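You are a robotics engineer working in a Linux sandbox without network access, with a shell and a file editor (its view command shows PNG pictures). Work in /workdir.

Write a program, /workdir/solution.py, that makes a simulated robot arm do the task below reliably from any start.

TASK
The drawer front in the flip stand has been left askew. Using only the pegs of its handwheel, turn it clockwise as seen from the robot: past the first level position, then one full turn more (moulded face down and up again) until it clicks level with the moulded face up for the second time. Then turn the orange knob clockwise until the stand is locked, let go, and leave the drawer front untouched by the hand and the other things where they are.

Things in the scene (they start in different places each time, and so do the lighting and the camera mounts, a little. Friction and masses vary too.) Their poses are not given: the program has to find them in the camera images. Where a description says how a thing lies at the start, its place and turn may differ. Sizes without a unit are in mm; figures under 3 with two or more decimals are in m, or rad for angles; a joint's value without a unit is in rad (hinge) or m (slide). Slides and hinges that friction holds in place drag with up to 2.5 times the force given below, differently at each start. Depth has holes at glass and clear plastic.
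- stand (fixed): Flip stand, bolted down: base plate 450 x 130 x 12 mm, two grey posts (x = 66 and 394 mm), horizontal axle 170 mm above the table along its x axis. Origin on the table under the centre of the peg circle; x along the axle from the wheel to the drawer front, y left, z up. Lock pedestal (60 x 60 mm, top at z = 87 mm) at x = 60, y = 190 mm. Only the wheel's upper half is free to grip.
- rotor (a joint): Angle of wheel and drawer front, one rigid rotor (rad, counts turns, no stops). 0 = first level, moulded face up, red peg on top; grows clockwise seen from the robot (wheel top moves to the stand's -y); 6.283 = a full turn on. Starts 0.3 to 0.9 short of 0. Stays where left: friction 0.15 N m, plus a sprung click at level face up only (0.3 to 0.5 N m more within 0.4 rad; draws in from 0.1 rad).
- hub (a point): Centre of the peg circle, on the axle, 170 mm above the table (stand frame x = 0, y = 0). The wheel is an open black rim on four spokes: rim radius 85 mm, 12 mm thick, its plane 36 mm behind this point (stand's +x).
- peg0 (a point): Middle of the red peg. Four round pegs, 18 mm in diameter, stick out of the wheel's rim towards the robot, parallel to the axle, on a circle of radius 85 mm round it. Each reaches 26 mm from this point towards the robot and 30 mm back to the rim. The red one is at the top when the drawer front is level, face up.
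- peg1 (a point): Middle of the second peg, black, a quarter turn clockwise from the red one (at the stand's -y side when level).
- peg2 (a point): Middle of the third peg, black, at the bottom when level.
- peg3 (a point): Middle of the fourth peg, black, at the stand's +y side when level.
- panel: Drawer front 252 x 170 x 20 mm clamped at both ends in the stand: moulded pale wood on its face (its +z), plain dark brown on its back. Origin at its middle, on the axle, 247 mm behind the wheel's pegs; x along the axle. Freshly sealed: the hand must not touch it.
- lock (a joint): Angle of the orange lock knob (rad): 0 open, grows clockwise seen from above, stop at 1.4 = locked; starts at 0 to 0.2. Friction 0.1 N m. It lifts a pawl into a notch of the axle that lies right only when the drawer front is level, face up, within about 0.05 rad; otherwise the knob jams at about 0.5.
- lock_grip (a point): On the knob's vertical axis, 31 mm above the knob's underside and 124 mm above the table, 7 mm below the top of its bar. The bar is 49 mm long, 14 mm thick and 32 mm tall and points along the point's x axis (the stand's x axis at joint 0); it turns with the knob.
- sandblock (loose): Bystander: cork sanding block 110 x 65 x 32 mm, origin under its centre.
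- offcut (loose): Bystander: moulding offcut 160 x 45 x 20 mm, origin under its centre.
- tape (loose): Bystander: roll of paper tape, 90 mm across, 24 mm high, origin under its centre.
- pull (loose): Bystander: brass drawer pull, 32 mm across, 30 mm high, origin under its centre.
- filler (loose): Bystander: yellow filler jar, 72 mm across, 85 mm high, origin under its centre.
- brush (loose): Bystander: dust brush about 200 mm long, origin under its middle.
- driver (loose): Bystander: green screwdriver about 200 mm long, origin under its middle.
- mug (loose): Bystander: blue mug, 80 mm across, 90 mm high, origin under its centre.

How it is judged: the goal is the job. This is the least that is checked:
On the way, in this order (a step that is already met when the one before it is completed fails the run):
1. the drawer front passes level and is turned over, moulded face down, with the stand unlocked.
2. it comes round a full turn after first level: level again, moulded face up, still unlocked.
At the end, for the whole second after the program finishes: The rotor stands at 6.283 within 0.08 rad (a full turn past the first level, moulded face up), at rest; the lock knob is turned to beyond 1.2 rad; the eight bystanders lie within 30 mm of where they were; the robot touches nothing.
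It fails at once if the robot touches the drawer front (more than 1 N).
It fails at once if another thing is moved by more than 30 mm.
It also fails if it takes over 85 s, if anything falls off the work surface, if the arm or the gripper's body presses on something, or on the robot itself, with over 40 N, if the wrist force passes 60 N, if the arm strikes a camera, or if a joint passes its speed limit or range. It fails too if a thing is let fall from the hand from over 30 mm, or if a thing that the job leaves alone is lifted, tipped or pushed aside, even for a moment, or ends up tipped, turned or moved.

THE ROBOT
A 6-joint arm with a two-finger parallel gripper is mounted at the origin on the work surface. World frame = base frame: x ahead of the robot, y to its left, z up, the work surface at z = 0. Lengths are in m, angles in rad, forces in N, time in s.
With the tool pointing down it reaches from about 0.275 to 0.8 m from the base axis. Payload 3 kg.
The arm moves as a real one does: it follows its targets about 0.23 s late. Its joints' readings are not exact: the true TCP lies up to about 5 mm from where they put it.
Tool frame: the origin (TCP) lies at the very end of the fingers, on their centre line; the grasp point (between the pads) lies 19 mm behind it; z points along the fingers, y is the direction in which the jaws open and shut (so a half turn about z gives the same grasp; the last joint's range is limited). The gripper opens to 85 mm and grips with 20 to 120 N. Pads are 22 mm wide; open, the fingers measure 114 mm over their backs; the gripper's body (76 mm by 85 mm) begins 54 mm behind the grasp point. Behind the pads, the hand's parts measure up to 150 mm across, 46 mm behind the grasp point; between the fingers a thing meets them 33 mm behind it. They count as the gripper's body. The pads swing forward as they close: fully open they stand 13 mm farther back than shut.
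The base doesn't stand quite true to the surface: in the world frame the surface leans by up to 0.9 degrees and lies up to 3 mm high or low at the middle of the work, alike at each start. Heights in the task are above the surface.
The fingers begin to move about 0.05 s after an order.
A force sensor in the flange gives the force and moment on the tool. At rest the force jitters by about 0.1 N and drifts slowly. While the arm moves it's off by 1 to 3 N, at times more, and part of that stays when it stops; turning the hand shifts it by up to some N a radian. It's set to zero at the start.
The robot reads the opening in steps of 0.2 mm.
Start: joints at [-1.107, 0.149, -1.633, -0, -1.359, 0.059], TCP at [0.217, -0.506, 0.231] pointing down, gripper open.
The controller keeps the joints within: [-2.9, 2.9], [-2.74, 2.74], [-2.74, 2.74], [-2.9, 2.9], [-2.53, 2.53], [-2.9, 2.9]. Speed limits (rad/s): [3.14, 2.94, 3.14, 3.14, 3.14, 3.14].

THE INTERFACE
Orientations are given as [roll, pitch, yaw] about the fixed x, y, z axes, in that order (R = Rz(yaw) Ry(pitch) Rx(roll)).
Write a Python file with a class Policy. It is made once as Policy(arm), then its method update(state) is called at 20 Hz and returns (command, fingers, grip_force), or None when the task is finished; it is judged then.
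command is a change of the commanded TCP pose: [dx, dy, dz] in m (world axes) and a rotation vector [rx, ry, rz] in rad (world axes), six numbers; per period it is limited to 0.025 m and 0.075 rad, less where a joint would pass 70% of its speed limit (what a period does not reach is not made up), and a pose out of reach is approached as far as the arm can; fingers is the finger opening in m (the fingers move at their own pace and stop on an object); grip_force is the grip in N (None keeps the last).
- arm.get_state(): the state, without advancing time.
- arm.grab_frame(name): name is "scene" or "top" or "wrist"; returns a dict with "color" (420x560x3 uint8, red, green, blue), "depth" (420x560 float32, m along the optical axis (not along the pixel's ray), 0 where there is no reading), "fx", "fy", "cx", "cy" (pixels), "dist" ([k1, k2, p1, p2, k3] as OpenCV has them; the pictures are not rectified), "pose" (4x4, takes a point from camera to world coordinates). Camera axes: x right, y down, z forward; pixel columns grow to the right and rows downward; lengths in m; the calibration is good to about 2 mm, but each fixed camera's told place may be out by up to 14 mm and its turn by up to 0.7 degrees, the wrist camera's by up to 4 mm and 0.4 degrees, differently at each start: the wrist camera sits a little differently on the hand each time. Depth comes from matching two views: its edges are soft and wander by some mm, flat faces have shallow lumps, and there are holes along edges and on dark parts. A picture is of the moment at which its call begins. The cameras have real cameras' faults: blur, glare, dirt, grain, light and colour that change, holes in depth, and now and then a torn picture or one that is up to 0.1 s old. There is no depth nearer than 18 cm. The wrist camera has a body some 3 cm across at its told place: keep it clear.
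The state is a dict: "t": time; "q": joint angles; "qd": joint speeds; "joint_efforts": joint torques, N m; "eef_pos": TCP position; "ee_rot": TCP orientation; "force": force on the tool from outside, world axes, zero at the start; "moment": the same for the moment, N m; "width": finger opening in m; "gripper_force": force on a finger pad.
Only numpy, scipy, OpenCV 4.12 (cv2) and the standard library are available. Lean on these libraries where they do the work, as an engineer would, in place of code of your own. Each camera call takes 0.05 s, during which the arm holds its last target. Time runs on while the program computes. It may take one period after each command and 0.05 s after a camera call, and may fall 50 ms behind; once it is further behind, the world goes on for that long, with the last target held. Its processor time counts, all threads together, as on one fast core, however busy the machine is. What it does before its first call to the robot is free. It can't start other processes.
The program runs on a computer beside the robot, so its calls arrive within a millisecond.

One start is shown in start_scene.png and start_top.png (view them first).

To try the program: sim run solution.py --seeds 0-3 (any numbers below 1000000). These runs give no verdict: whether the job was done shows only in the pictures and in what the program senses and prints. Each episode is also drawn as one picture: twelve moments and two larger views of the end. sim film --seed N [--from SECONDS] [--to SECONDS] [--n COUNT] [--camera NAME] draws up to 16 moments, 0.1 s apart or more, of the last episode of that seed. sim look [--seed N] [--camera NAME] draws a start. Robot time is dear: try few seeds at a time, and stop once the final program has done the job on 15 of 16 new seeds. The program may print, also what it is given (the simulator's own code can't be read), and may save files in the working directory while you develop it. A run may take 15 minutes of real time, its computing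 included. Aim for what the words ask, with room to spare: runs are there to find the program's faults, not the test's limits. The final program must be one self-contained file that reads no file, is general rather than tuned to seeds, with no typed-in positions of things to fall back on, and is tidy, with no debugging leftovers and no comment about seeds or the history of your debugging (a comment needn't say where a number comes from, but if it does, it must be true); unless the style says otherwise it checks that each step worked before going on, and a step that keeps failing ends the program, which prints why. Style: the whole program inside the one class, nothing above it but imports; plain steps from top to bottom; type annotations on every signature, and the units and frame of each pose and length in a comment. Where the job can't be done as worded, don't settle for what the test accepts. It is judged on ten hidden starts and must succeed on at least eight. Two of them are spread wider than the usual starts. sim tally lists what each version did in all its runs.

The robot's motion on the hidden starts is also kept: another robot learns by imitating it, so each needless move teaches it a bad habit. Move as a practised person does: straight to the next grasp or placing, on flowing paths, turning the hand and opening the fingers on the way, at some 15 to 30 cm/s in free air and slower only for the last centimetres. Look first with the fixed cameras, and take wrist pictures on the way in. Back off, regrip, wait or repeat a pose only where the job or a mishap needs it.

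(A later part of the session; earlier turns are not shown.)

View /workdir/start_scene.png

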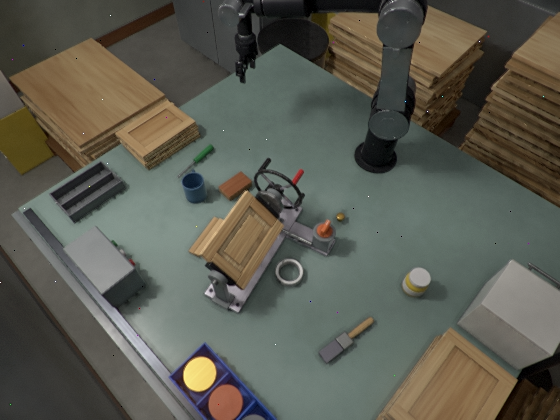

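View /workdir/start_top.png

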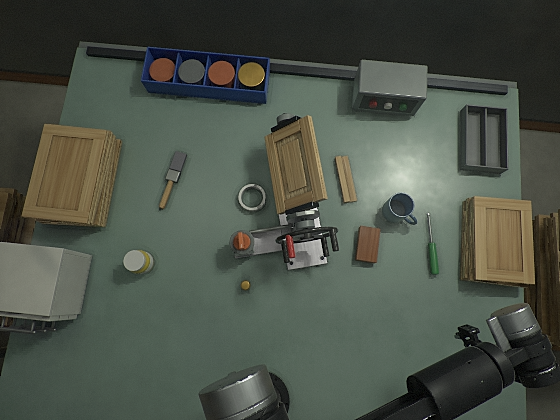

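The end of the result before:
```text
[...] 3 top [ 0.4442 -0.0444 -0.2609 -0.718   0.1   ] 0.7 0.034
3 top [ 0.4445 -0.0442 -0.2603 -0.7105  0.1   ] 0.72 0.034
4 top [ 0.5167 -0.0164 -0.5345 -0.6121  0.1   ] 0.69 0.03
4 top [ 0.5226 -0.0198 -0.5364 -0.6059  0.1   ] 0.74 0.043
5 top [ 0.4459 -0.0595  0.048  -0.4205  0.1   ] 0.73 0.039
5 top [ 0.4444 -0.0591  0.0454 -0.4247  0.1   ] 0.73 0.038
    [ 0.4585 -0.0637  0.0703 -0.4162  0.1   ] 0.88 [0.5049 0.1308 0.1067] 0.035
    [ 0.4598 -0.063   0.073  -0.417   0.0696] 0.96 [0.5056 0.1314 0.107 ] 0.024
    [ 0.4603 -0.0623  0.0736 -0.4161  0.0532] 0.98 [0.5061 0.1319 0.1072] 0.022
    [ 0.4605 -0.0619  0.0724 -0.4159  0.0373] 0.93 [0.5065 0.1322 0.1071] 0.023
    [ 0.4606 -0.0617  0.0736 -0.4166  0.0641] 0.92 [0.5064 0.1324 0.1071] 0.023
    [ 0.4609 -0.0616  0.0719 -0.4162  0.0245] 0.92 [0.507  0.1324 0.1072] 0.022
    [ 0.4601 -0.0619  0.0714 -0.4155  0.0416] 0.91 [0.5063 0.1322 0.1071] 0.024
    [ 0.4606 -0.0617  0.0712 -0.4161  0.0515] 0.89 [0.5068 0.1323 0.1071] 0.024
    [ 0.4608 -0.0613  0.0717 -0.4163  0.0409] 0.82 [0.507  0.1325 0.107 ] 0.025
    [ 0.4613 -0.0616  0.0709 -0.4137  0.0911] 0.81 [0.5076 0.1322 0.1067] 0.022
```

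```bash
cd /workdir; cat > dev/run.sh <<'E'
cat solution.py dev/tail.py > dev/dbg.py; sim run dev/dbg.py --seeds $1
E
cat > dev/log.py <<'E'
import sys,pickle,numpy as np
np.set_printoptions(suppress=True,linewidth=200,precision=1,floatmode='fixed')
log,fr=pickle.load(open(f'data/r_{sys.argv[1]}.pkl','rb'))
a,b,k=(float(sys.argv[2]),float(sys.argv[3]),int(sys.argv[4])) if len(sys.argv)>2 else (0,99,2)
for s in log[::k]:
    if not a<=s['t']<=b: continue
    R=s['stand'][:3,:3]; p=R.T@(s['eef_pos']-s['stand'][:3,3])
    print('%5.2f %-22s'%(s['t'],s['ph'][:22]),'p',p*1e3,'e',R.T@(s['eef_pos']-s['cmd'])*1e3,'F',R.T@s['force'],'Mz %.2f w %.1f g %.0f rot %.2f yaw %.3f %.3f q6 %.2f'%(s['moment'][2],s['width']*1e3,s['gripper_force'],s['rotor'],s['ee_rot'][2],s['cyaw'],s['q'][5]))
E
time sh dev/run.sh 0; python3 dev/log.py 0.3266 3 99 2
```

```text
seed 0: ran (26.4 s)
  peaks (forces smoothed over 0.04 s; joint_speed as a share of its limit): {'wrist_N': 56.11, 'joint_speed': 0.31}
  printed:
      fit t=0.00 [ 0.4513  0.0574 -0.4761 -0.6     0.1   ] 0.73 ms 11
      fit t=0.00 [ 0.4561  0.0538 -0.4693 -0.6133  0.1   ] 0.76 ms 12
      fit t=2.55 [ 0.4536  0.0531 -0.45   -0.6095  0.1709] 0.9 ms 7
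      fit t=2.75 [ 0.4542  0.0532 -0.4509 -0.6079  0.1958] 0.9 ms 16
      fit t=19.00 [ 0.4542  0.0523 -0.4522  6.1816  0.189 ] 0.81 ms 20
    level error -0.1015440872819875
      fit t=19.65 [ 0.4541  0.0521 -0.4494  6.2868  0.1926] 0.79 ms 23
    level error 0.003635070593140277
      fit t=20.45 [ 0.4548  0.0523 -0.4492  6.286   0.1944] 0.9 ms 16
      fit t=20.65 [ 0.4551  0.0521 -0.4507  6.285   0.1651] 0.88 ms 16
      fit t=25.05 [ 0.4396  0.0737 -0.5838  6.1376  1.3519] 0.78 ms 19
    done
    tag 0.3266
seed 0 drawn, picture: /workdir/pics/film_10_0.png
1 run
 3.05 take_peg/reach         p [  0.5  13.9 305.8] e [  4.4 -31.9  58.7] F [-2.7 -2.9  0.5] Mz 0.01 w 50.0 g 0 rot -0.61 yaw -0.492 -0.454 q6 0.70
 3.15 take_peg/reach         p [ -0.5  28.2 286.5] e [  3.4 -19.8  53.4] F [-3.7 -1.8 -0.9] Mz 0.03 w 50.0 g 0 rot -0.61 yaw -0.475 -0.452 q6 0.71
 3.25 take_peg/reach         p [ -1.4  38.3 267.9] e [  2.6 -10.2  44.0] F [-3.6 -2.4  0.2] Mz 0.02 w 50.0 g 0 rot -0.61 yaw -0.463 -0.451 q6 0.71
 3.35 take_peg/reach         p [ -2.0  44.2 251.9] e [ 2.0 -4.3 31.1] F [-3.8 -3.3  0.2] Mz 0.03 w 50.0 g 0 rot -0.61 yaw -0.456 -0.451 q6 0.72
 3.45 take_peg/reach/settle  p [ -2.6  47.0 238.6] e [ 1.4 -1.5 17.8] F [-4.4 -2.5  0.4] Mz 0.03 w 50.0 g 0 rot -0.61 yaw -0.453 -0.451 q6 0.72
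 3.55 take_peg/reach/settle  p [ -3.3  47.8 229.6] e [ 0.7 -0.8  8.8] F [-3.9 -2.8 -0.9] Mz 0.05 w 50.0 g 0 rot -0.61 yaw -0.452 -0.451 q6 0.72
 3.65 take_peg/reach/settle  p [ -3.5  48.1 225.4] e [ 0.5 -0.4  4.6] F [-4.1 -2.7 -0.7] Mz 0.02 w 50.0 g 0 rot -0.61 yaw -0.451 -0.451 q6 0.72
 3.75 take_peg/close_on      p [ -3.5  48.4 223.6] e [ 0.5 -0.2  2.8] F [-4.0 -2.4 -1.0] Mz 0.02 w 50.0 g 0 rot -0.61 yaw -0.451 -0.451 q6 0.72
 3.85 take_peg/close_on      p [ -3.5  48.4 222.6] e [ 0.5 -0.1  1.9] F [-4.0 -3.0 -0.1] Mz 0.03 w 36.7 g 0 rot -0.61 yaw -0.451 -0.451 q6 0.72
 3.95 take_peg/close_on      p [ -3.6  48.4 222.0] e [ 0.4 -0.1  1.3] F [-4.2 -2.7 -0.2] Mz 0.03 w 21.6 g 0 rot -0.61 yaw -0.451 -0.451 q6 0.72
 4.05 turn_wheel             p [ -3.5  49.9 222.2] e [0.5 3.0 0.3] F [-6.0  5.4 12.2] Mz 0.02 w 17.2 g 24 rot -0.58 yaw -0.449 -0.451 q6 0.72
 4.15 turn_wheel             p [ -3.5  49.8 222.2] e [ 0.5 11.6 -4.8] F [-6.4  5.3 12.6] Mz 0.03 w 17.2 g 24 rot -0.47 yaw -0.449 -0.451 q6 0.72
 4.25 turn_wheel             p [ -3.5  49.9 222.2] e [  0.5  24.6 -10.0] F [-5.9  5.3 12.5] Mz 0.02 w 17.2 g 24 rot -0.30 yaw -0.449 -0.451 q6 0.72
 4.35 turn_wheel             p [ -3.4  48.5 223.1] e [  0.6  36.9 -12.1] F [-10.9  14.1  10.7] Mz -0.12 w 17.2 g 25 rot -0.14 yaw -0.444 -0.451 q6 0.71
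 4.45 turn_wheel             p [ -3.3  42.4 227.5] e [ 0.7 44.7 -8.5] F [-11.8  21.3  21.9] Mz -0.06 w 17.2 g 26 rot 0.03 yaw -0.441 -0.451 q6 0.70
 4.55 turn_wheel             p [ -3.2  32.0 232.7] e [ 0.8 48.2 -1.8] F [-14.7  22.8  24.9] Mz -0.12 w 17.2 g 26 rot 0.19 yaw -0.439 -0.451 q6 0.68
 4.65 turn_wheel             p [ -3.3  18.4 235.2] e [ 0.7 48.0  4.5] F [-13.2  13.4  30.0] Mz -0.23 w 17.2 g 27 rot 0.36 yaw -0.440 -0.451 q6 0.66
 4.75 turn_wheel             p [ -3.5   3.4 235.3] e [ 0.5 45.8 10.6] F [-12.1   2.7  31.9] Mz -0.20 w 17.2 g 28 rot 0.52 yaw -0.441 -0.451 q6 0.63
 4.85 turn_wheel             p [ -3.8 -11.0 233.1] e [ 0.2 42.8 16.4] F [-4.1  2.8 24.4] Mz -0.14 w 17.2 g 28 rot 0.69 yaw -0.442 -0.451 q6 0.61
 4.95 turn_wheel             p [ -4.1 -25.4 228.3] e [-0.1 36.8 19.4] F [-0.4 -2.0 20.4] Mz -0.07 w 17.2 g 28 rot 0.82 yaw -0.444 -0.451 q6 0.59
 5.05 turn_wheel             p [ -4.3 -38.3 221.5] e [-0.3 28.2 17.5] F [-1.4 -3.9 17.9] Mz -0.04 w 17.2 g 29 rot 0.90 yaw -0.445 -0.451 q6 0.56
 5.15 turn_wheel/settle      p [ -4.4 -48.5 214.2] e [-0.4 18.1 10.3] F [-1.6 -3.7 13.1] Mz -0.02 w 17.2 g 29 rot 0.90 yaw -0.446 -0.451 q6 0.54
 5.25 turn_wheel/settle      p [ -4.5 -55.3 208.1] e [-0.5 11.3  4.2] F [ 0.7 -1.1  8.4] Mz -0.02 w 17.2 g 29 rot 0.90 yaw -0.446 -0.451 q6 0.53
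 5.35 turn_wheel/settle      p [ -4.6 -58.6 204.6] e [-0.6  8.0  0.8] F [0.0 3.8 6.6] Mz -0.03 w 17.2 g 29 rot 0.90 yaw -0.446 -0.451 q6 0.52
 5.45 turn_wheel/settle      p [ -4.6 -60.1 203.2] e [-0.6  6.5 -0.6] F [-0.0  3.3  7.0] Mz -0.08 w 17.2 g 29 rot 0.90 yaw -0.446 -0.451 q6 0.52
 5.55 turn_wheel/settle      p [ -4.6 -60.7 202.7] e [-0.6  5.8 -1.2] F [0.0 2.9 7.2] Mz -0.09 w 17.2 g 29 rot 0.90 yaw -0.446 -0.451 q6 0.52
 5.65 take_peg/reach         p [ -4.6 -61.0 202.4] e [-0.6  5.5 -3.4] F [-0.7  3.2  7.2] Mz -0.09 w 17.2 g 29 rot 0.90 yaw -0.445 -0.451 q6 0.52
 5.75 take_peg/reach         p [ -5.0 -61.5 201.9] e [ -1.0   3.8 -13.9] F [-3.9 -2.5  0.6] Mz 0.03 w 23.1 g 0 rot 0.90 yaw -0.445 -0.451 q6 0.52
 5.85 take_peg/reach         p [ -5.0 -62.5 202.2] e [ -1.0  -3.9 -30.2] F [-3.6 -2.0 -0.7] Mz 0.04 w 37.9 g 0 rot 0.90 yaw -0.446 -0.451 q6 0.52
 5.95 take_peg/reach         p [ -7.7 -64.6 206.2] e [ -3.7 -23.1 -44.1] F [-3.8 -2.5 -1.5] Mz 0.03 w 49.8 g 0 rot 0.90 yaw -0.447 -0.451 q6 0.52
 6.05 take_peg/reach         p [ -5.7 -63.0 219.7] e [ -1.7 -45.0 -41.3] F [-4.2 -3.7 -0.7] Mz 0.04 w 50.0 g 0 rot 0.90 yaw -0.454 -0.451 q6 0.53
 6.15 take_peg/reach         p [ -2.7 -52.7 238.5] e [  1.3 -60.5 -24.9] F [-3.9 -2.8  0.6] Mz 0.02 w 50.0 g 0 rot 0.90 yaw -0.459 -0.451 q6 0.55
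 6.25 take_peg/reach         p [ -1.4 -35.3 254.0] e [  2.6 -66.2  -2.9] F [-4.6 -3.4  0.7] Mz 0.03 w 50.0 g 0 rot 0.90 yaw -0.460 -0.451 q6 0.58
 6.35 take_peg/reach         p [ -0.9 -13.7 261.5] e [  3.1 -59.1  17.5] F [-4.1 -3.2  1.3] Mz 0.03 w 50.0 g 0 rot 0.90 yaw -0.460 -0.451 q6 0.62
 6.45 take_peg/reach         p [ -1.6   7.6 261.2] e [  2.4 -43.7  30.4] F [-4.2 -2.0  0.4] Mz 0.04 w 50.0 g 0 rot 0.90 yaw -0.458 -0.451 q6 0.66
 6.55 take_peg/reach         p [ -2.8  24.9 253.9] e [  1.2 -27.8  32.7] F [-4.7 -3.4  0.2] Mz 0.03 w 50.0 g 0 rot 0.90 yaw -0.457 -0.451 q6 0.69
 6.65 take_peg/reach         p [ -2.6  38.5 242.3] e [  1.4 -14.4  24.7] F [-3.3 -2.3 -0.8] Mz 0.03 w 50.0 g 0 rot 0.90 yaw -0.455 -0.451 q6 0.71
 6.75 take_peg/reach/settle  p [ -1.8  47.1 233.4] e [ 2.2 -5.7 15.8] F [-4.1 -2.3  0.0] Mz 0.03 w 50.0 g 0 rot 0.90 yaw -0.453 -0.451 q6 0.72
 6.85 take_peg/reach/settle  p [ -1.7  51.2 227.2] e [ 2.3 -1.6  9.6] F [-3.3 -2.0  0.0] Mz 0.03 w 50.0 g 0 rot 0.90 yaw -0.452 -0.451 q6 0.72
 6.95 take_peg/reach/settle  p [ -2.8  52.1 222.6] e [ 1.2 -0.7  5.1] F [-4.4 -2.9  0.3] Mz 0.02 w 50.0 g 0 rot 0.90 yaw -0.451 -0.451 q6 0.73
 7.05 take_peg/close_on      p [ -3.3  52.5 220.5] e [ 0.7 -0.3  2.9] F [-3.8 -3.2 -0.1] Mz 0.03 w 50.0 g 0 rot 0.90 yaw -0.451 -0.451 q6 0.73
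 7.15 take_peg/close_on      p [ -3.5  52.7 219.5] e [ 0.5 -0.1  1.9] F [-4.4 -2.7 -0.0] Mz 0.04 w 36.7 g 0 rot 0.90 yaw -0.451 -0.451 q6 0.73
 7.25 take_peg/close_on      p [ -3.0  55.7 219.6] e [1.0 2.9 2.0] F [-17.0  32.8  29.6] Mz 0.17 w 23.5 g 18 rot 0.90 yaw -0.449 -0.451 q6 0.73
 7.35 take_peg/close_on      p [ -3.0  58.4 219.8] e [1.0 5.6 2.2] F [-11.7  35.0  30.8] Mz 0.07 w 18.0 g 19 rot 0.90 yaw -0.445 -0.451 q6 0.73
 7.45 turn_wheel             p [ -3.0  58.7 219.9] e [ 1.0 10.7 -1.3] F [-9.8 31.4 30.3] Mz 0.04 w 17.4 g 19 rot 0.97 yaw -0.445 -0.451 q6 0.73
 7.55 turn_wheel             p [ -3.0  58.7 219.9] e [ 1.0 21.9 -7.8] F [-10.2  31.5  30.4] Mz 0.06 w 17.4 g 19 rot 1.12 yaw -0.445 -0.451 q6 0.73
 7.65 turn_wheel             p [ -3.0  58.4 220.3] e [  1.0  34.7 -12.3] F [-10.3  23.0  18.0] Mz -0.00 w 17.4 g 19 rot 1.29 yaw -0.443 -0.451 q6 0.73
 7.75 turn_wheel             p [ -2.9  54.0 224.6] e [  1.1  44.0 -10.8] F [-17.8  31.8  28.6] Mz 0.05 w 17.4 g 21 rot 1.45 yaw -0.439 -0.451 q6 0.71
 7.85 turn_wheel             p [ -2.7  45.0 230.9] e [ 1.3 49.0 -5.0] F [-13.4  26.5  31.6] Mz -0.11 w 17.4 g 21 rot 1.62 yaw -0.437 -0.451 q6 0.70
 7.95 turn_wheel             p [ -2.2  32.1 235.3] e [ 1.8 50.0  1.2] F [-12.9  20.4  38.4] Mz -0.12 w 17.4 g 22 rot 1.78 yaw -0.438 -0.451 q6 0.68
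 8.05 turn_wheel             p [ -1.9  17.5 237.3] e [ 2.1 48.8  7.3] F [-10.4  12.6  39.3] Mz -0.15 w 17.4 g 23 rot 1.95 yaw -0.440 -0.451 q6 0.66
 8.15 turn_wheel             p [ -2.0   2.4 237.1] e [ 2.0 46.2 13.3] F [-10.9   3.6  42.3] Mz -0.17 w 17.4 g 24 rot 2.11 yaw -0.442 -0.451 q6 0.63
 8.25 turn_wheel             p [ -2.3 -13.4 234.3] e [ 1.7 41.7 18.6] F [-6.4 -3.3 35.2] Mz -0.14 w 17.4 g 24 rot 2.28 yaw -0.442 -0.451 q6 0.61
 8.35 turn_wheel             p [ -2.6 -28.6 228.8] e [ 1.4 34.4 20.7] F [ 0.1 -6.6 25.3] Mz -0.04 w 17.4 g 23 rot 2.41 yaw -0.443 -0.451 q6 0.58
 8.45 turn_wheel             p [ -2.8 -41.3 221.6] e [ 1.2 25.3 17.8] F [ 0.7 -5.9 19.1] Mz -0.01 w 17.4 g 23 rot 2.47 yaw -0.444 -0.451 q6 0.56
 8.55 turn_wheel/settle      p [ -3.0 -51.1 214.0] e [ 1.0 15.5 10.1] F [ 2.0 -4.0 11.9] Mz 0.00 w 17.4 g 23 rot 2.47 yaw -0.445 -0.451 q6 0.54
 8.65 turn_wheel/settle      p [ -3.1 -57.3 208.0] e [0.9 9.2 4.2] F [ 3.4 -0.5  6.4] Mz 0.01 w 17.4 g 23 rot 2.47 yaw -0.445 -0.451 q6 0.53
 8.75 turn_wheel/settle      p [ -3.1 -60.4 204.9] e [0.9 6.2 1.0] F [2.9 3.1 4.8] Mz -0.04 w 17.4 g 23 rot 2.47 yaw -0.445 -0.451 q6 0.52
 8.85 turn_wheel/settle      p [ -3.2 -61.7 203.6] e [ 0.8  4.9 -0.3] F [2.5 2.8 4.5] Mz -0.10 w 17.4 g 23 rot 2.47 yaw -0.445 -0.451 q6 0.52
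 8.95 turn_wheel/settle      p [ -3.2 -62.3 203.0] e [ 0.8  4.3 -0.8] F [1.9 3.0 4.9] Mz -0.11 w 17.4 g 23 rot 2.47 yaw -0.444 -0.451 q6 0.52
 9.05 take_peg/reach         p [ -3.2 -62.5 202.8] e [ 0.8  3.7 -7.0] F [2.2 2.1 4.4] Mz -0.10 w 17.4 g 23 rot 2.47 yaw -0.444 -0.451 q6 0.52
 9.15 take_peg/reach         p [ -3.8 -63.4 202.0] e [  0.2  -0.4 -21.4] F [-4.1 -2.5 -0.3] Mz 0.04 w 30.7 g 0 rot 2.47 yaw -0.444 -0.451 q6 0.52
 9.25 take_peg/reach         p [ -5.3 -65.3 203.9] e [ -1.3 -13.9 -37.9] F [-4.0 -2.7 -0.3] Mz 0.04 w 45.6 g 0 rot 2.47 yaw -0.446 -0.451 q6 0.52
 9.35 take_peg/reach         p [ -6.5 -66.0 212.2] e [ -2.5 -35.8 -44.5] F [-3.7 -2.7 -2.0] Mz 0.02 w 50.0 g 0 rot 2.47 yaw -0.448 -0.451 q6 0.52
 9.45 take_peg/reach         p [ -3.3 -60.0 229.1] e [  0.7 -54.9 -34.3] F [-3.4 -3.4 -0.1] Mz 0.03 w 50.0 g 0 rot 2.47 yaw -0.457 -0.451 q6 0.54
 9.55 take_peg/reach         p [ -1.3 -45.7 247.4] e [  2.7 -66.0 -13.8] F [-4.2 -3.2  0.0] Mz 0.04 w 50.0 g 0 rot 2.47 yaw -0.459 -0.451 q6 0.56
 9.65 take_peg/reach         p [ -0.5 -25.8 259.0] e [  3.5 -65.1   8.1] F [-3.2 -4.1  0.9] Mz 0.02 w 50.0 g 0 rot 2.47 yaw -0.459 -0.451 q6 0.60
 9.75 take_peg/reach         p [ -0.1  -3.5 262.5] e [  3.9 -52.6  25.4] F [-3.7 -3.6  0.4] Mz 0.02 w 50.0 g 0 rot 2.47 yaw -0.458 -0.451 q6 0.64
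 9.85 take_peg/reach         p [ -2.0  15.6 258.5] e [  2.0 -36.8  33.1] F [-4.1 -2.4  1.1] Mz 0.02 w 50.0 g 0 rot 2.47 yaw -0.457 -0.451 q6 0.67
 9.95 take_peg/reach         p [ -1.8  31.6 248.5] e [  2.2 -21.2  30.1] F [-4.1 -2.1 -0.1] Mz 0.02 w 50.0 g 0 rot 2.47 yaw -0.455 -0.451 q6 0.70
10.05 take_peg/reach/settle  p [ -1.8  42.7 237.4] e [  2.2 -10.1  19.9] F [-4.6 -1.5 -0.5] Mz 0.03 w 50.0 g 0 rot 2.47 yaw -0.453 -0.451 q6 0.71
10.15 take_peg/reach/settle  p [ -1.2  49.5 230.3] e [ 2.8 -3.3 12.7] F [-3.6 -1.7 -0.3] Mz 0.03 w 50.0 g 0 rot 2.47 yaw -0.452 -0.451 q6 0.72
10.25 take_peg/reach/settle  p [ -2.0  51.6 224.7] e [ 2.0 -1.2  7.1] F [-4.5 -2.8  0.1] Mz 0.03 w 50.0 g 0 rot 2.47 yaw -0.451 -0.451 q6 0.73
10.35 take_peg/reach/settle  p [ -2.9  52.2 221.4] e [ 1.1 -0.7  3.8] F [-3.9 -3.1 -0.2] Mz 0.03 w 50.0 g 0 rot 2.47 yaw -0.451 -0.451 q6 0.73
10.45 take_peg/close_on      p [ -3.3  52.5 220.0] e [ 0.7 -0.4  2.4] F [-4.3 -2.2 -0.4] Mz 0.03 w 50.0 g 0 rot 2.47 yaw -0.451 -0.451 q6 0.73
10.55 take_peg/close_on      p [ -3.4  52.6 219.2] e [ 0.6 -0.2  1.7] F [-4.1 -2.2 -0.1] Mz 0.03 w 36.7 g 0 rot 2.47 yaw -0.451 -0.451 q6 0.73
10.65 take_peg/close_on      p [ -3.4  55.2 219.2] e [0.6 2.3 1.6] F [-7.2 29.0 31.6] Mz 0.06 w 22.0 g 16 rot 2.47 yaw -0.450 -0.451 q6 0.73
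10.75 turn_wheel             p [ -3.4  58.1 218.9] e [0.6 6.8 0.1] F [-1.9 14.2 16.2] Mz 0.02 w 17.2 g 24 rot 2.49 yaw -0.449 -0.451 q6 0.73
10.85 turn_wheel             p [ -3.4  58.0 218.9] e [ 0.6 15.1 -5.5] F [-1.7 14.5 16.3] Mz 0.01 w 17.2 g 24 rot 2.61 yaw -0.449 -0.451 q6 0.73
10.95 turn_wheel             p [ -3.4  58.1 218.9] e [  0.6  27.7 -11.5] F [-1.7 14.5 16.6] Mz 0.01 w 17.2 g 24 rot 2.78 yaw -0.449 -0.451 q6 0.73
11.05 turn_wheel             p [ -3.3  56.4 220.4] e [  0.7  39.5 -13.9] F [-2.2 20.9 13.2] Mz -0.09 w 17.2 g 24 rot 2.94 yaw -0.445 -0.451 q6 0.72
11.15 turn_wheel             p [ -3.2  49.9 226.2] e [ 0.8 46.9 -9.8] F [-11.3  27.7  26.0] Mz -0.03 w 17.2 g 25 rot 3.11 yaw -0.441 -0.451 q6 0.71
11.25 turn_wheel             p [ -3.1  40.2 232.6] e [ 0.9 51.2 -2.7] F [-12.3  22.7  31.2] Mz -0.11 w 17.2 g 25 rot 3.27 yaw -0.440 -0.451 q6 0.69
11.35 turn_wheel             p [ -3.2  26.9 236.5] e [ 0.8 51.5  4.1] F [-15.3  19.9  44.1] Mz -0.19 w 17.2 g 27 rot 3.44 yaw -0.440 -0.451 q6 0.67
11.45 turn_wheel             p [ -3.4  12.2 238.1] e [ 0.6 49.8 10.9] F [-15.4  10.4  50.3] Mz -0.19 w 17.2 g 28 rot 3.60 yaw -0.441 -0.451 q6 0.64
11.55 turn_wheel             p [ -3.6  -2.9 237.1] e [ 0.4 46.7 17.1] F [-16.0   0.4  54.7] Mz -0.20 w 17.2 g 30 rot 3.76 yaw -0.443 -0.451 q6 0.62
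11.65 turn_wheel             p [ -4.0 -18.7 233.4] e [ 0.0 40.9 21.8] F [-3.1 -6.3 42.6] Mz -0.10 w 17.2 g 29 rot 3.92 yaw -0.444 -0.451 q6 0.60
11.75 turn_wheel             p [ -4.2 -33.9 226.6] e [-0.2 31.4 21.2] F [ -2.3 -14.3  37.0] Mz -0.03 w 17.2 g 30 rot 4.02 yaw -0.446 -0.451 q6 0.57
11.85 turn_wheel/settle      p [ -4.4 -45.8 218.7] e [-0.4 20.7 14.9] F [ -1.4 -16.6  29.9] Mz 0.01 w 17.2 g 30 rot 4.04 yaw -0.447 -0.451 q6 0.55
11.95 turn_wheel/settle      p [ -4.5 -54.3 211.5] e [-0.5 12.3  7.6] F [  1.5 -14.8  21.8] Mz 0.04 w 17.2 g 30 rot 4.04 yaw -0.448 -0.451 q6 0.53
12.05 turn_wheel/settle      p [ -4.6 -58.9 206.7] e [-0.6  7.7  2.8] F [  0.4 -11.6  16.6] Mz 0.04 w 17.2 g 30 rot 4.04 yaw -0.448 -0.451 q6 0.53
12.15 turn_wheel/settle      p [ -4.6 -60.9 204.4] e [-0.6  5.7  0.6] F [ 1.3 -9.0 14.7] Mz 0.01 w 17.2 g 30 rot 4.04 yaw -0.448 -0.451 q6 0.52
12.25 turn_wheel/settle      p [ -4.6 -61.7 203.5] e [-0.6  4.9 -0.3] F [ 0.4 -7.8 14.0] Mz 0.02 w 17.2 g 30 rot 4.04 yaw -0.447 -0.451 q6 0.52
12.35 take_peg/reach         p [ -4.7 -62.0 203.1] e [-0.7  4.5 -2.8] F [ 0.3 -7.7 13.8] Mz 0.01 w 17.2 g 30 rot 4.04 yaw -0.447 -0.451 q6 0.52
12.45 take_peg/reach         p [ -5.2 -62.3 202.4] e [ -1.2   3.0 -13.4] F [-4.1 -3.1  1.0] Mz 0.03 w 23.1 g 0 rot 4.04 yaw -0.447 -0.451 q6 0.52
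12.55 take_peg/reach         p [ -5.5 -62.6 202.3] e [ -1.5  -3.9 -30.1] F [-3.7 -2.2  0.0] Mz 0.03 w 37.9 g 0 rot 4.04 yaw -0.446 -0.451 q6 0.52
12.65 take_peg/reach         p [ -7.3 -63.9 206.0] e [ -3.3 -22.5 -44.3] F [-4.1 -2.4 -1.3] Mz 0.04 w 49.8 g 0 rot 4.04 yaw -0.447 -0.451 q6 0.52
< truncated lines 116-134 >
...[-15.3  23.6  35.3] Mz -0.14 w 17.4 g 22 rot 4.84 yaw -0.438 -0.451 q6 0.69
14.65 turn_wheel             p [ -2.5  24.5 236.2] e [ 1.5 49.1  3.8] F [-13.5  15.7  38.0] Mz -0.16 w 17.4 g 23 rot 5.01 yaw -0.439 -0.451 q6 0.67
14.75 turn_wheel             p [ -2.5   9.7 237.2] e [ 1.5 47.3 10.0] F [-12.6   7.2  41.0] Mz -0.18 w 17.4 g 24 rot 5.17 yaw -0.441 -0.451 q6 0.64
14.85 turn_wheel             p [ -2.7  -5.4 235.9] e [ 1.3 44.2 15.8] F [-14.0  -0.1  39.6] Mz -0.19 w 17.4 g 24 rot 5.34 yaw -0.442 -0.451 q6 0.62
14.95 turn_wheel             p [ -3.1 -21.3 231.7] e [ 0.9 38.3 20.1] F [-0.2 -3.1 23.1] Mz -0.06 w 17.4 g 23 rot 5.49 yaw -0.443 -0.451 q6 0.60
15.05 turn_wheel             p [ -3.3 -35.2 225.1] e [ 0.7 30.1 19.7] F [-1.3 -6.8 22.2] Mz -0.04 w 17.4 g 24 rot 5.59 yaw -0.444 -0.451 q6 0.57
15.15 turn_wheel/settle      p [ -3.5 -46.6 217.5] e [ 0.5 20.0 13.6] F [-1.5 -5.6 14.9] Mz -0.02 w 17.4 g 24 rot 5.61 yaw -0.445 -0.451 q6 0.55
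15.25 turn_wheel/settle      p [ -3.6 -54.7 210.4] e [ 0.4 11.9  6.6] F [ 0.5 -1.7  9.1] Mz -0.02 w 17.4 g 24 rot 5.61 yaw -0.445 -0.451 q6 0.53
15.35 turn_wheel/settle      p [ -3.7 -59.1 205.9] e [0.3 7.5 2.0] F [0.8 1.8 5.6] Mz -0.01 w 17.4 g 24 rot 5.61 yaw -0.445 -0.451 q6 0.53
15.45 turn_wheel/settle      p [ -3.7 -61.2 203.9] e [0.3 5.4 0.0] F [0.5 2.5 5.1] Mz -0.07 w 17.4 g 24 rot 5.61 yaw -0.445 -0.451 q6 0.52
15.55 turn_wheel/settle      p [ -3.7 -62.0 203.1] e [ 0.3  4.6 -0.8] F [0.3 2.2 5.2] Mz -0.09 w 17.4 g 24 rot 5.61 yaw -0.445 -0.451 q6 0.52
15.65 take_peg/reach         p [ -3.7 -62.4 202.7] e [ 0.3  4.1 -3.1] F [1.1 2.8 4.8] Mz -0.11 w 17.4 g 24 rot 5.61 yaw -0.444 -0.451 q6 0.52
15.75 take_peg/reach         p [ -4.1 -62.9 202.2] e [ -0.1   2.4 -13.5] F [-3.6 -2.4 -0.1] Mz 0.03 w 23.3 g 0 rot 5.61 yaw -0.444 -0.451 q6 0.52
15.85 take_peg/reach         p [ -4.0 -64.0 202.8] e [ -0.0  -5.3 -29.6] F [-4.2 -2.4 -0.3] Mz 0.03 w 38.2 g 0 rot 5.61 yaw -0.445 -0.451 q6 0.52
15.95 take_peg/reach         p [ -6.7 -66.0 206.7] e [ -2.7 -24.5 -43.6] F [-4.7 -2.4 -1.4] Mz 0.03 w 49.8 g 0 rot 5.61 yaw -0.446 -0.451 q6 0.52
16.05 take_peg/reach         p [ -5.0 -64.2 220.0] e [ -1.0 -46.2 -41.1] F [-4.4 -4.2 -0.8] Mz 0.03 w 50.0 g 0 rot 5.61 yaw -0.454 -0.451 q6 0.53
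16.15 take_peg/reach         p [ -2.1 -53.6 238.8] e [  1.9 -61.4 -24.7] F [-3.3 -3.1 -0.8] Mz 0.03 w 50.0 g 0 rot 5.61 yaw -0.458 -0.451 q6 0.55
16.25 take_peg/reach         p [ -0.9 -36.1 254.2] e [  3.2 -67.0  -2.7] F [-3.4 -4.0  0.4] Mz 0.02 w 50.0 g 0 rot 5.61 yaw -0.459 -0.451 q6 0.58
16.35 take_peg/reach         p [ -0.3 -14.5 261.7] e [  3.7 -59.8  17.7] F [-4.0 -3.7  0.4] Mz 0.03 w 50.0 g 0 rot 5.61 yaw -0.459 -0.451 q6 0.62
16.45 take_peg/reach         p [ -0.9   6.8 261.4] e [  3.1 -44.5  30.6] F [-3.7 -3.0  0.3] Mz 0.03 w 50.0 g 0 rot 5.61 yaw -0.458 -0.451 q6 0.66
16.55 take_peg/reach         p [ -2.2  24.2 254.1] e [  1.8 -28.5  32.9] F [-4.8 -2.0  0.4] Mz 0.03 w 50.0 g 0 rot 5.61 yaw -0.456 -0.451 q6 0.69
16.65 take_peg/reach         p [ -1.9  37.7 242.5] e [  2.1 -15.1  24.9] F [-3.8 -2.2 -0.3] Mz 0.02 w 50.0 g 0 rot 5.61 yaw -0.454 -0.451 q6 0.71
16.75 take_peg/reach/settle  p [ -1.2  46.4 233.6] e [ 2.8 -6.4 16.0] F [-4.6 -2.3 -0.4] Mz 0.03 w 50.0 g 0 rot 5.61 yaw -0.452 -0.451 q6 0.72
16.85 take_peg/reach/settle  p [ -1.2  50.7 227.3] e [ 2.8 -2.1  9.7] F [-4.1 -2.2  0.5] Mz 0.03 w 50.0 g 0 rot 5.61 yaw -0.451 -0.451 q6 0.72
16.95 take_peg/reach/settle  p [ -2.6  51.9 222.7] e [ 1.4 -0.9  5.1] F [-3.8 -3.3 -0.7] Mz 0.02 w 50.0 g 0 rot 5.61 yaw -0.451 -0.451 q6 0.73
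17.05 take_peg/close_on      p [ -3.1  52.3 220.5] e [ 0.9 -0.5  2.9] F [-3.8 -2.6  0.5] Mz 0.03 w 50.0 g 0 rot 5.61 yaw -0.451 -0.451 q6 0.73
17.15 take_peg/close_on      p [ -3.3  52.5 219.6] e [ 0.7 -0.3  2.0] F [-4.3 -3.0  0.1] Mz 0.04 w 44.1 g 0 rot 5.61 yaw -0.451 -0.451 q6 0.73
17.25 take_peg/close_on      p [ -3.4  52.6 219.0] e [ 0.6 -0.3  1.4] F [-4.7 -2.8 -0.1] Mz 0.03 w 29.3 g 0 rot 5.61 yaw -0.451 -0.451 q6 0.73
17.35 take_peg/close_on      p [ -3.2  58.0 218.9] e [0.8 5.1 1.4] F [-4.6 18.0 22.8] Mz 0.02 w 17.2 g 25 rot 5.61 yaw -0.450 -0.451 q6 0.73
17.45 turn_wheel             p [ -3.3  58.1 218.9] e [ 0.7 10.1 -2.2] F [-0.7 14.3 16.8] Mz 0.01 w 17.2 g 24 rot 5.68 yaw -0.450 -0.451 q6 0.73
17.55 turn_wheel             p [ -3.3  58.1 218.9] e [ 0.7 21.3 -8.7] F [-0.3 14.3 16.2] Mz -0.00 w 17.2 g 24 rot 5.84 yaw -0.450 -0.451 q6 0.73
17.65 turn_wheel             p [ -3.3  57.9 219.2] e [  0.7  34.2 -13.5] F [-0.3 11.2  6.3] Mz -0.04 w 17.2 g 23 rot 6.00 yaw -0.448 -0.451 q6 0.73
17.75 turn_wheel             p [ -3.2  53.8 223.0] e [  0.8  43.0 -12.3] F [-7.4 24.5 19.7] Mz -0.05 w 17.2 g 24 rot 6.16 yaw -0.443 -0.451 q6 0.72
17.85 turn_wheel             p [ -3.1  45.6 229.6] e [ 0.9 43.3 -6.4] F [-12.1  29.9  32.1] Mz -0.01 w 17.2 g 26 rot 6.26 yaw -0.440 -0.451 q6 0.70
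17.95 turn_wheel             p [ -3.1  34.7 234.6] e [ 0.9 34.7 -1.4] F [-12.2  30.5  36.9] Mz -0.11 w 17.2 g 26 rot 6.28 yaw -0.441 -0.451 q6 0.68
18.05 turn_wheel/settle      p [ -3.2  24.1 237.2] e [ 0.8 24.1  1.2] F [-11.3  17.2  38.3] Mz -0.16 w 17.2 g 27 rot 6.28 yaw -0.442 -0.451 q6 0.66
18.15 turn_wheel/settle      p [ -3.3  16.8 238.1] e [ 0.7 16.8  2.1] F [-8.9 10.5 38.0] Mz -0.12 w 17.2 g 27 rot 6.28 yaw -0.444 -0.451 q6 0.65
18.25 turn_wheel/settle      p [ -3.4  13.1 238.3] e [ 0.6 13.1  2.3] F [-9.0  6.9 38.6] Mz -0.09 w 17.2 g 27 rot 6.28 yaw -0.445 -0.451 q6 0.65
18.35 turn_wheel/settle      p [ -3.4  11.4 238.3] e [ 0.6 11.4  2.3] F [-8.0  5.9 38.5] Mz -0.09 w 17.2 g 27 rot 6.28 yaw -0.445 -0.451 q6 0.65
18.45 turn_wheel/settle      p [ -3.4  10.7 238.3] e [ 0.6 10.7  2.3] F [-8.2  5.3 39.1] Mz -0.10 w 17.2 g 27 rot 6.28 yaw -0.445 -0.451 q6 0.65
18.55 set_level/settle       p [ -3.4  10.4 238.3] e [ 0.6 10.4  2.3] F [-7.9  5.7 39.4] Mz -0.10 w 17.2 g 27 rot 6.28 yaw -0.445 -0.451 q6 0.65
18.65 set_level/settle       p [ -3.4  10.3 238.3] e [ 0.6 10.3  2.3] F [-8.1  5.8 38.9] Mz -0.09 w 17.2 g 27 rot 6.28 yaw -0.445 -0.451 q6 0.65
18.75 set_level/settle       p [ -3.4  10.3 238.4] e [ 0.6 10.3  2.4] F [-8.1  5.6 39.0] Mz -0.09 w 17.2 g 27 rot 6.28 yaw -0.445 -0.451 q6 0.65
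18.85 set_level/settle       p [ -3.4  10.2 238.4] e [ 0.6 10.2  2.4] F [-8.0  5.5 39.3] Mz -0.10 w 17.2 g 27 rot 6.28 yaw -0.445 -0.451 q6 0.65
18.95 set_level/settle       p [ -3.4  10.2 238.4] e [ 0.6 10.2  2.4] F [-8.0  5.7 38.9] Mz -0.10 w 17.2 g 27 rot 6.28 yaw -0.445 -0.451 q6 0.65
19.10 set_level              p [ -4.1  11.2 238.9] e [ 0.5 18.9  2.3] F [-7.9  5.8 39.0] Mz -0.10 w 17.2 g 27 rot 6.18 yaw -0.445 -0.451 q6 0.65
19.20 set_level/settle       p [ -4.1  10.4 238.9] e [ 0.5 18.1  2.3] F [-10.4   6.0  40.2] Mz -0.12 w 17.2 g 27 rot 6.18 yaw -0.445 -0.451 q6 0.64
19.30 set_level/settle       p [ -4.1   7.0 238.8] e [ 0.5 14.7  2.3] F [-8.3  2.7 38.2] Mz -0.10 w 17.2 g 27 rot 6.18 yaw -0.445 -0.451 q6 0.64
19.40 set_level/settle       p [ -4.2   4.1 238.7] e [ 0.4 11.8  2.1] F [-6.7  0.1 36.6] Mz -0.07 w 17.2 g 27 rot 6.18 yaw -0.446 -0.451 q6 0.63
19.50 set_level/settle       p [ -4.2   2.6 238.5] e [ 0.4 10.3  2.0] F [-7.3  3.3 37.2] Mz -0.06 w 17.2 g 27 rot 6.18 yaw -0.446 -0.451 q6 0.63
19.60 set_level/settle       p [ -4.2   2.4 238.6] e [ 0.4 10.0  2.0] F [-5.9  6.7 35.6] Mz -0.07 w 17.2 g 27 rot 6.18 yaw -0.446 -0.451 q6 0.63
19.75 take_knob/reach        p [ -4.1   2.4 238.5] e [  0.1   8.7 -11.9] F [-5.3  7.6 34.8] Mz -0.09 w 17.2 g 27 rot 6.29 yaw -0.445 -0.452 q6 0.63
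19.85 take_knob/reach        p [ -6.1   0.3 235.7] e [ -3.7   1.0 -31.6] F [-4.4 -2.8 -0.8] Mz 0.02 w 30.5 g 0 rot 6.29 yaw -0.446 -0.457 q6 0.63
19.95 take_knob/reach        p [ -9.0  -3.3 237.5] e [-11.6 -18.3 -48.4] F [-4.7 -3.8 -1.6] Mz 0.02 w 45.4 g 0 rot 6.29 yaw -0.447 -0.472 q6 0.63
20.05 take_knob/reach        p [ -6.2  -2.1 251.9] e [-16.2 -39.9 -43.6] F [-4.3 -3.6 -2.1] Mz 0.03 w 50.0 g 0 rot 6.29 yaw -0.454 -0.494 q6 0.64
20.15 take_knob/reach        p [  0.3   6.3 272.6] e [-17.7 -56.1 -23.8] F [-3.1 -4.3  1.0] Mz 0.03 w 50.0 g 0 rot 6.29 yaw -0.471 -0.518 q6 0.66
20.25 take_knob/reach        p [  6.8  22.2 286.8] e [-19.0 -64.3  -3.8] F [-4.2 -3.0  0.3] Mz 0.03 w 50.0 g 0 rot 6.29 yaw -0.489 -0.541 q6 0.70
20.35 take_knob/reach        p [ 14.1  42.6 293.3] e [-19.1 -66.2  13.5] F [-4.2 -3.2  0.1] Mz 0.03 w 50.0 g 0 rot 6.29 yaw -0.509 -0.563 q6 0.74
20.45 take_knob/reach        p [ 20.7  64.4 293.7] e [-18.9 -64.5  28.7] F [-4.4 -1.9 -0.0] Mz 0.02 w 50.0 g 0 rot 6.29 yaw -0.530 -0.583 q6 0.79
20.60 take_knob/reach        p [ 29.3  94.3 283.6] e [-17.8 -57.4  43.8] F [-2.7 -1.9  0.2] Mz 0.02 w 50.0 g 0 rot 6.29 yaw -0.559 -0.606 q6 0.85
20.75 take_knob/reach        p [ 38.2 122.2 266.1] e [-14.8 -47.6  56.9] F [-4.2 -2.1 -0.4] Mz 0.03 w 50.0 g 0 rot 6.29 yaw -0.586 -0.599 q6 0.90
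20.85 take_knob/reach        p [ 43.3 137.4 250.5] e [-12.9 -41.7  65.5] F [-3.4 -2.3  1.4] Mz 0.01 w 50.0 g 0 rot 6.29 yaw -0.597 -0.606 q6 0.92
20.95 take_knob/reach        p [ 48.7 152.3 230.8] e [ -9.6 -33.0  70.0] F [-3.5 -2.1  1.0] Mz 0.03 w 50.0 g 0 rot 6.29 yaw -0.602 -0.612 q6 0.94
21.05 take_knob/reach        p [ 53.0 164.7 206.7] e [ -6.3 -23.7  66.4] F [-4.1 -2.1  0.2] Mz 0.03 w 50.0 g 0 rot 6.29 yaw -0.608 -0.614 q6 0.96
21.15 take_knob/reach        p [ 56.6 174.3 183.4] e [ -3.2 -15.4  58.8] F [-3.1 -1.2  0.0] Mz 0.02 w 50.0 g 0 rot 6.29 yaw -0.613 -0.615 q6 0.97
21.25 take_knob/reach        p [ 60.4 182.1 164.0] e [ 0.5 -7.9 50.4] F [-2.4 -1.0  0.2] Mz 0.03 w 50.0 g 0 rot 6.29 yaw -0.616 -0.616 q6 0.98
21.35 take_knob/reach        p [ 62.1 186.0 146.0] e [ 2.1 -4.0 38.0] F [-2.8 -2.2  0.5] Mz 0.01 w 50.0 g 0 rot 6.29 yaw -0.619 -0.616 q6 0.98
21.45 take_knob/reach/settle p [ 62.0 187.8 130.1] e [ 2.0 -2.2 22.1] F [-3.7 -1.7 -0.6] Mz 0.03 w 50.0 g 0 rot 6.29 yaw -0.620 -0.616 q6 0.98
21.55 take_knob/reach/settle p [ 61.4 188.4 118.9] e [ 1.4 -1.6 10.9] F [-4.0 -1.4 -0.6] Mz 0.03 w 50.0 g 0 rot 6.29 yaw -0.618 -0.616 q6 0.99
21.65 take_knob/reach/settle p [ 60.7 189.1 113.3] e [ 0.7 -0.9  5.3] F [-3.7 -1.0 -0.4] Mz 0.01 w 50.0 g 0 rot 6.29 yaw -0.617 -0.616 q6 0.99
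21.75 take_knob/close_on     p [ 60.5 189.7 111.2] e [ 0.5 -0.3  3.2] F [-3.7 -0.4 -0.3] Mz 0.04 w 50.0 g 0 rot 6.29 yaw -0.616 -0.616 q6 0.99
21.85 take_knob/close_on     p [ 60.4 189.9 110.1] e [ 0.4 -0.1  2.1] F [-2.9 -1.3  0.4] Mz 0.02 w 44.1 g 0 rot 6.29 yaw -0.616 -0.616 q6 0.99
21.95 take_knob/close_on     p [ 60.3 190.0 109.5] e [ 0.3 -0.0  1.5] F [-3.5 -1.8  0.1] Mz 0.02 w 29.3 g 0 rot 6.29 yaw -0.616 -0.616 q6 0.99
22.05 take_knob/close_on     p [ 60.4 190.3 109.2] e [0.4 0.3 1.2] F [-3.3 12.9  5.7] Mz -0.07 w 14.2 g 7 rot 6.29 yaw -0.616 -0.616 q6 0.99
22.15 turn_knob              p [ 60.4 190.8 109.3] e [0.4 0.8 1.3] F [-5.9 -3.0 14.1] Mz 0.06 w 13.1 g 44 rot 6.29 yaw -0.615 -0.636 q6 0.99
22.25 turn_knob              p [ 60.4 190.8 109.3] e [0.4 0.8 1.3] F [-5.9 -3.1 13.9] Mz 0.13 w 13.1 g 44 rot 6.29 yaw -0.616 -0.726 q6 0.99
22.35 turn_knob              p [ 60.4 190.8 109.2] e [0.4 0.8 1.2] F [-5.6 -0.8 13.8] Mz 0.12 w 13.1 g 44 rot 6.29 yaw -0.636 -0.826 q6 1.01
22.45 turn_knob              p [ 60.4 190.9 109.3] e [0.4 0.9 1.3] F [-4.2  2.2 12.9] Mz 0.13 w 13.1 g 44 rot 6.29 yaw -0.689 -0.926 q6 1.06
22.55 turn_knob              p [ 60.4 191.0 109.3] e [0.4 1.0 1.3] F [-2.4  6.0  9.8] Mz 0.14 w 13.1 g 44 rot 6.29 yaw -0.765 -1.026 q6 1.14
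22.65 turn_knob              p [ 60.5 191.1 109.3] e [0.5 1.1 1.3] F [-3.6  7.6 11.2] Mz 0.14 w 13.1 g 44 rot 6.29 yaw -0.854 -1.126 q6 1.23
22.75 turn_knob              p [ 60.6 191.4 109.3] e [0.6 1.4 1.3] F [-0.6  7.9 10.6] Mz 0.13 w 13.1 g 44 rot 6.29 yaw -0.949 -1.226 q6 1.32
22.85 turn_knob              p [ 60.7 191.6 109.3] e [0.7 1.6 1.3] F [1.4 8.5 9.6] Mz 0.13 w 13.1 g 44 rot 6.29 yaw -1.047 -1.326 q6 1.42
22.95 turn_knob              p [ 60.8 191.7 109.3] e [0.8 1.7 1.3] F [1.8 9.8 9.7] Mz 0.13 w 13.1 g 44 rot 6.29 yaw -1.146 -1.426 q6 1.52
23.05 turn_knob              p [ 60.9 191.9 109.3] e [0.9 1.9 1.3] F [ 2.9 10.2  9.7] Mz 0.15 w 13.1 g 43 rot 6.29 yaw -1.245 -1.526 q6 1.62
23.15 turn_knob              p [ 61.1 192.1 109.3] e [1.1 2.1 1.3] F [ 5.0 12.1  7.7] Mz 0.14 w 13.1 g 43 rot 6.29 yaw -1.345 -1.626 q6 1.72
23.25 turn_knob              p [ 61.3 192.2 109.3] e [1.3 2.2 1.3] F [ 7.6 11.7  7.7] Mz 0.14 w 13.1 g 43 rot 6.29 yaw -1.445 -1.726 q6 1.82
23.35 turn_knob              p [ 61.4 192.3 109.3] e [1.4 2.3 1.3] F [10.1 12.1  7.0] Mz 0.15 w 13.1 g 43 rot 6.29 yaw -1.545 -1.817 q6 1.92
23.45 turn_knob              p [ 61.6 192.4 109.3] e [1.6 2.4 1.3] F [12.2 11.2  6.5] Mz 0.16 w 13.1 g 43 rot 6.29 yaw -1.644 -1.851 q6 2.02
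23.55 turn_knob              p [ 61.8 192.5 109.3] e [1.8 2.5 1.3] F [13.4 12.9  5.3] Mz 0.16 w 13.1 g 43 rot 6.29 yaw -1.732 -1.851 q6 2.11
23.65 turn_knob              p [ 61.9 192.5 109.3] e [1.9 2.5 1.3] F [14.5 11.0  4.8] Mz 0.15 w 13.1 g 43 rot 6.29 yaw -1.791 -1.851 q6 2.16
23.75 turn_knob              p [ 62.0 192.6 109.3] e [2.0 2.6 1.3] F [15.1 11.5  4.1] Mz 0.15 w 13.1 g 43 rot 6.29 yaw -1.822 -1.851 q6 2.20
23.85 turn_knob              p [ 62.0 192.6 109.3] e [2.0 2.6 1.3] F [16.5 11.5  3.9] Mz 0.16 w 13.1 g 43 rot 6.29 yaw -1.837 -1.851 q6 2.21
23.95 turn_knob              p [ 62.0 192.6 109.3] e [2.0 2.6 1.3] F [16.8 11.4  3.7] Mz 0.17 w 13.1 g 43 rot 6.29 yaw -1.843 -1.851 q6 2.22
24.05 withdraw               p [ 62.0 192.6 109.3] e [ 2.0  2.6 -4.7] F [16.9 11.3  3.3] Mz 0.15 w 13.1 g 43 rot 6.29 yaw -1.846 -1.851 q6 2.22
24.15 withdraw               p [ 61.4 192.0 109.1] e [  1.4   1.8 -18.9] F [4.5 0.2 0.1] Mz 0.00 w 26.5 g 0 rot 6.29 yaw -1.848 -1.851 q6 2.22
24.25 withdraw               p [ 59.3 189.7 109.1] e [ -0.7  -0.6 -40.9] F [4.6 0.8 0.2] Mz 0.01 w 41.3 g 0 rot 6.29 yaw -1.849 -1.851 q6 2.22
24.35 withdraw               p [ 56.4 186.6 112.9] e [ -3.5  -3.7 -58.7] F [ 4.3 -0.3 -1.9] Mz 0.02 w 50.0 g 0 rot 6.29 yaw -1.849 -1.851 q6 2.22
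24.45 withdraw               p [ 57.4 187.8 130.7] e [ -2.5  -2.7 -57.8] F [ 3.4 -1.1 -1.4] Mz 0.02 w 50.0 g 0 rot 6.29 yaw -1.849 -1.851 q6 2.22
24.55 withdraw               p [ 58.8 189.5 152.3] e [ -1.1  -1.1 -48.2] F [ 4.4  0.3 -0.1] Mz 0.01 w 50.0 g 0 rot 6.29 yaw -1.849 -1.851 q6 2.22
24.65 withdraw               p [ 59.1 189.9 170.6] e [ -0.8  -0.7 -36.8] F [ 3.2 -0.4  0.1] Mz 0.01 w 50.0 g 0 rot 6.29 yaw -1.849 -1.851 q6 2.22
24.75 withdraw/settle        p [ 59.2 190.1 185.8] e [ -0.7  -0.5 -22.2] F [ 3.3 -0.6 -0.8] Mz 0.02 w 50.0 g 0 rot 6.29 yaw -1.849 -1.851 q6 2.22
24.85 withdraw/settle        p [ 59.5 190.6 197.2] e [ -0.3  -0.0 -10.8] F [ 4.2 -0.5 -0.3] Mz 0.00 w 50.0 g 0 rot 6.29 yaw -1.849 -1.851 q6 2.22
24.95 withdraw/settle        p [ 59.7 190.8 203.4] e [-0.2  0.2 -4.6] F [ 4.4 -0.2 -0.5] Mz -0.00 w 50.0 g 0 rot 6.29 yaw -1.849 -1.851 q6 2.22
25.05                        p [ 59.5 186.7 206.8] e [-0.3  0.0 -2.2] F [ 4.5  0.2 -0.6] Mz 0.01 w 50.0 g 0 rot 6.14 yaw -1.849 -1.851 q6 2.22

real	0m37.795s
user	0m0.032s
sys	0m0.012s
```

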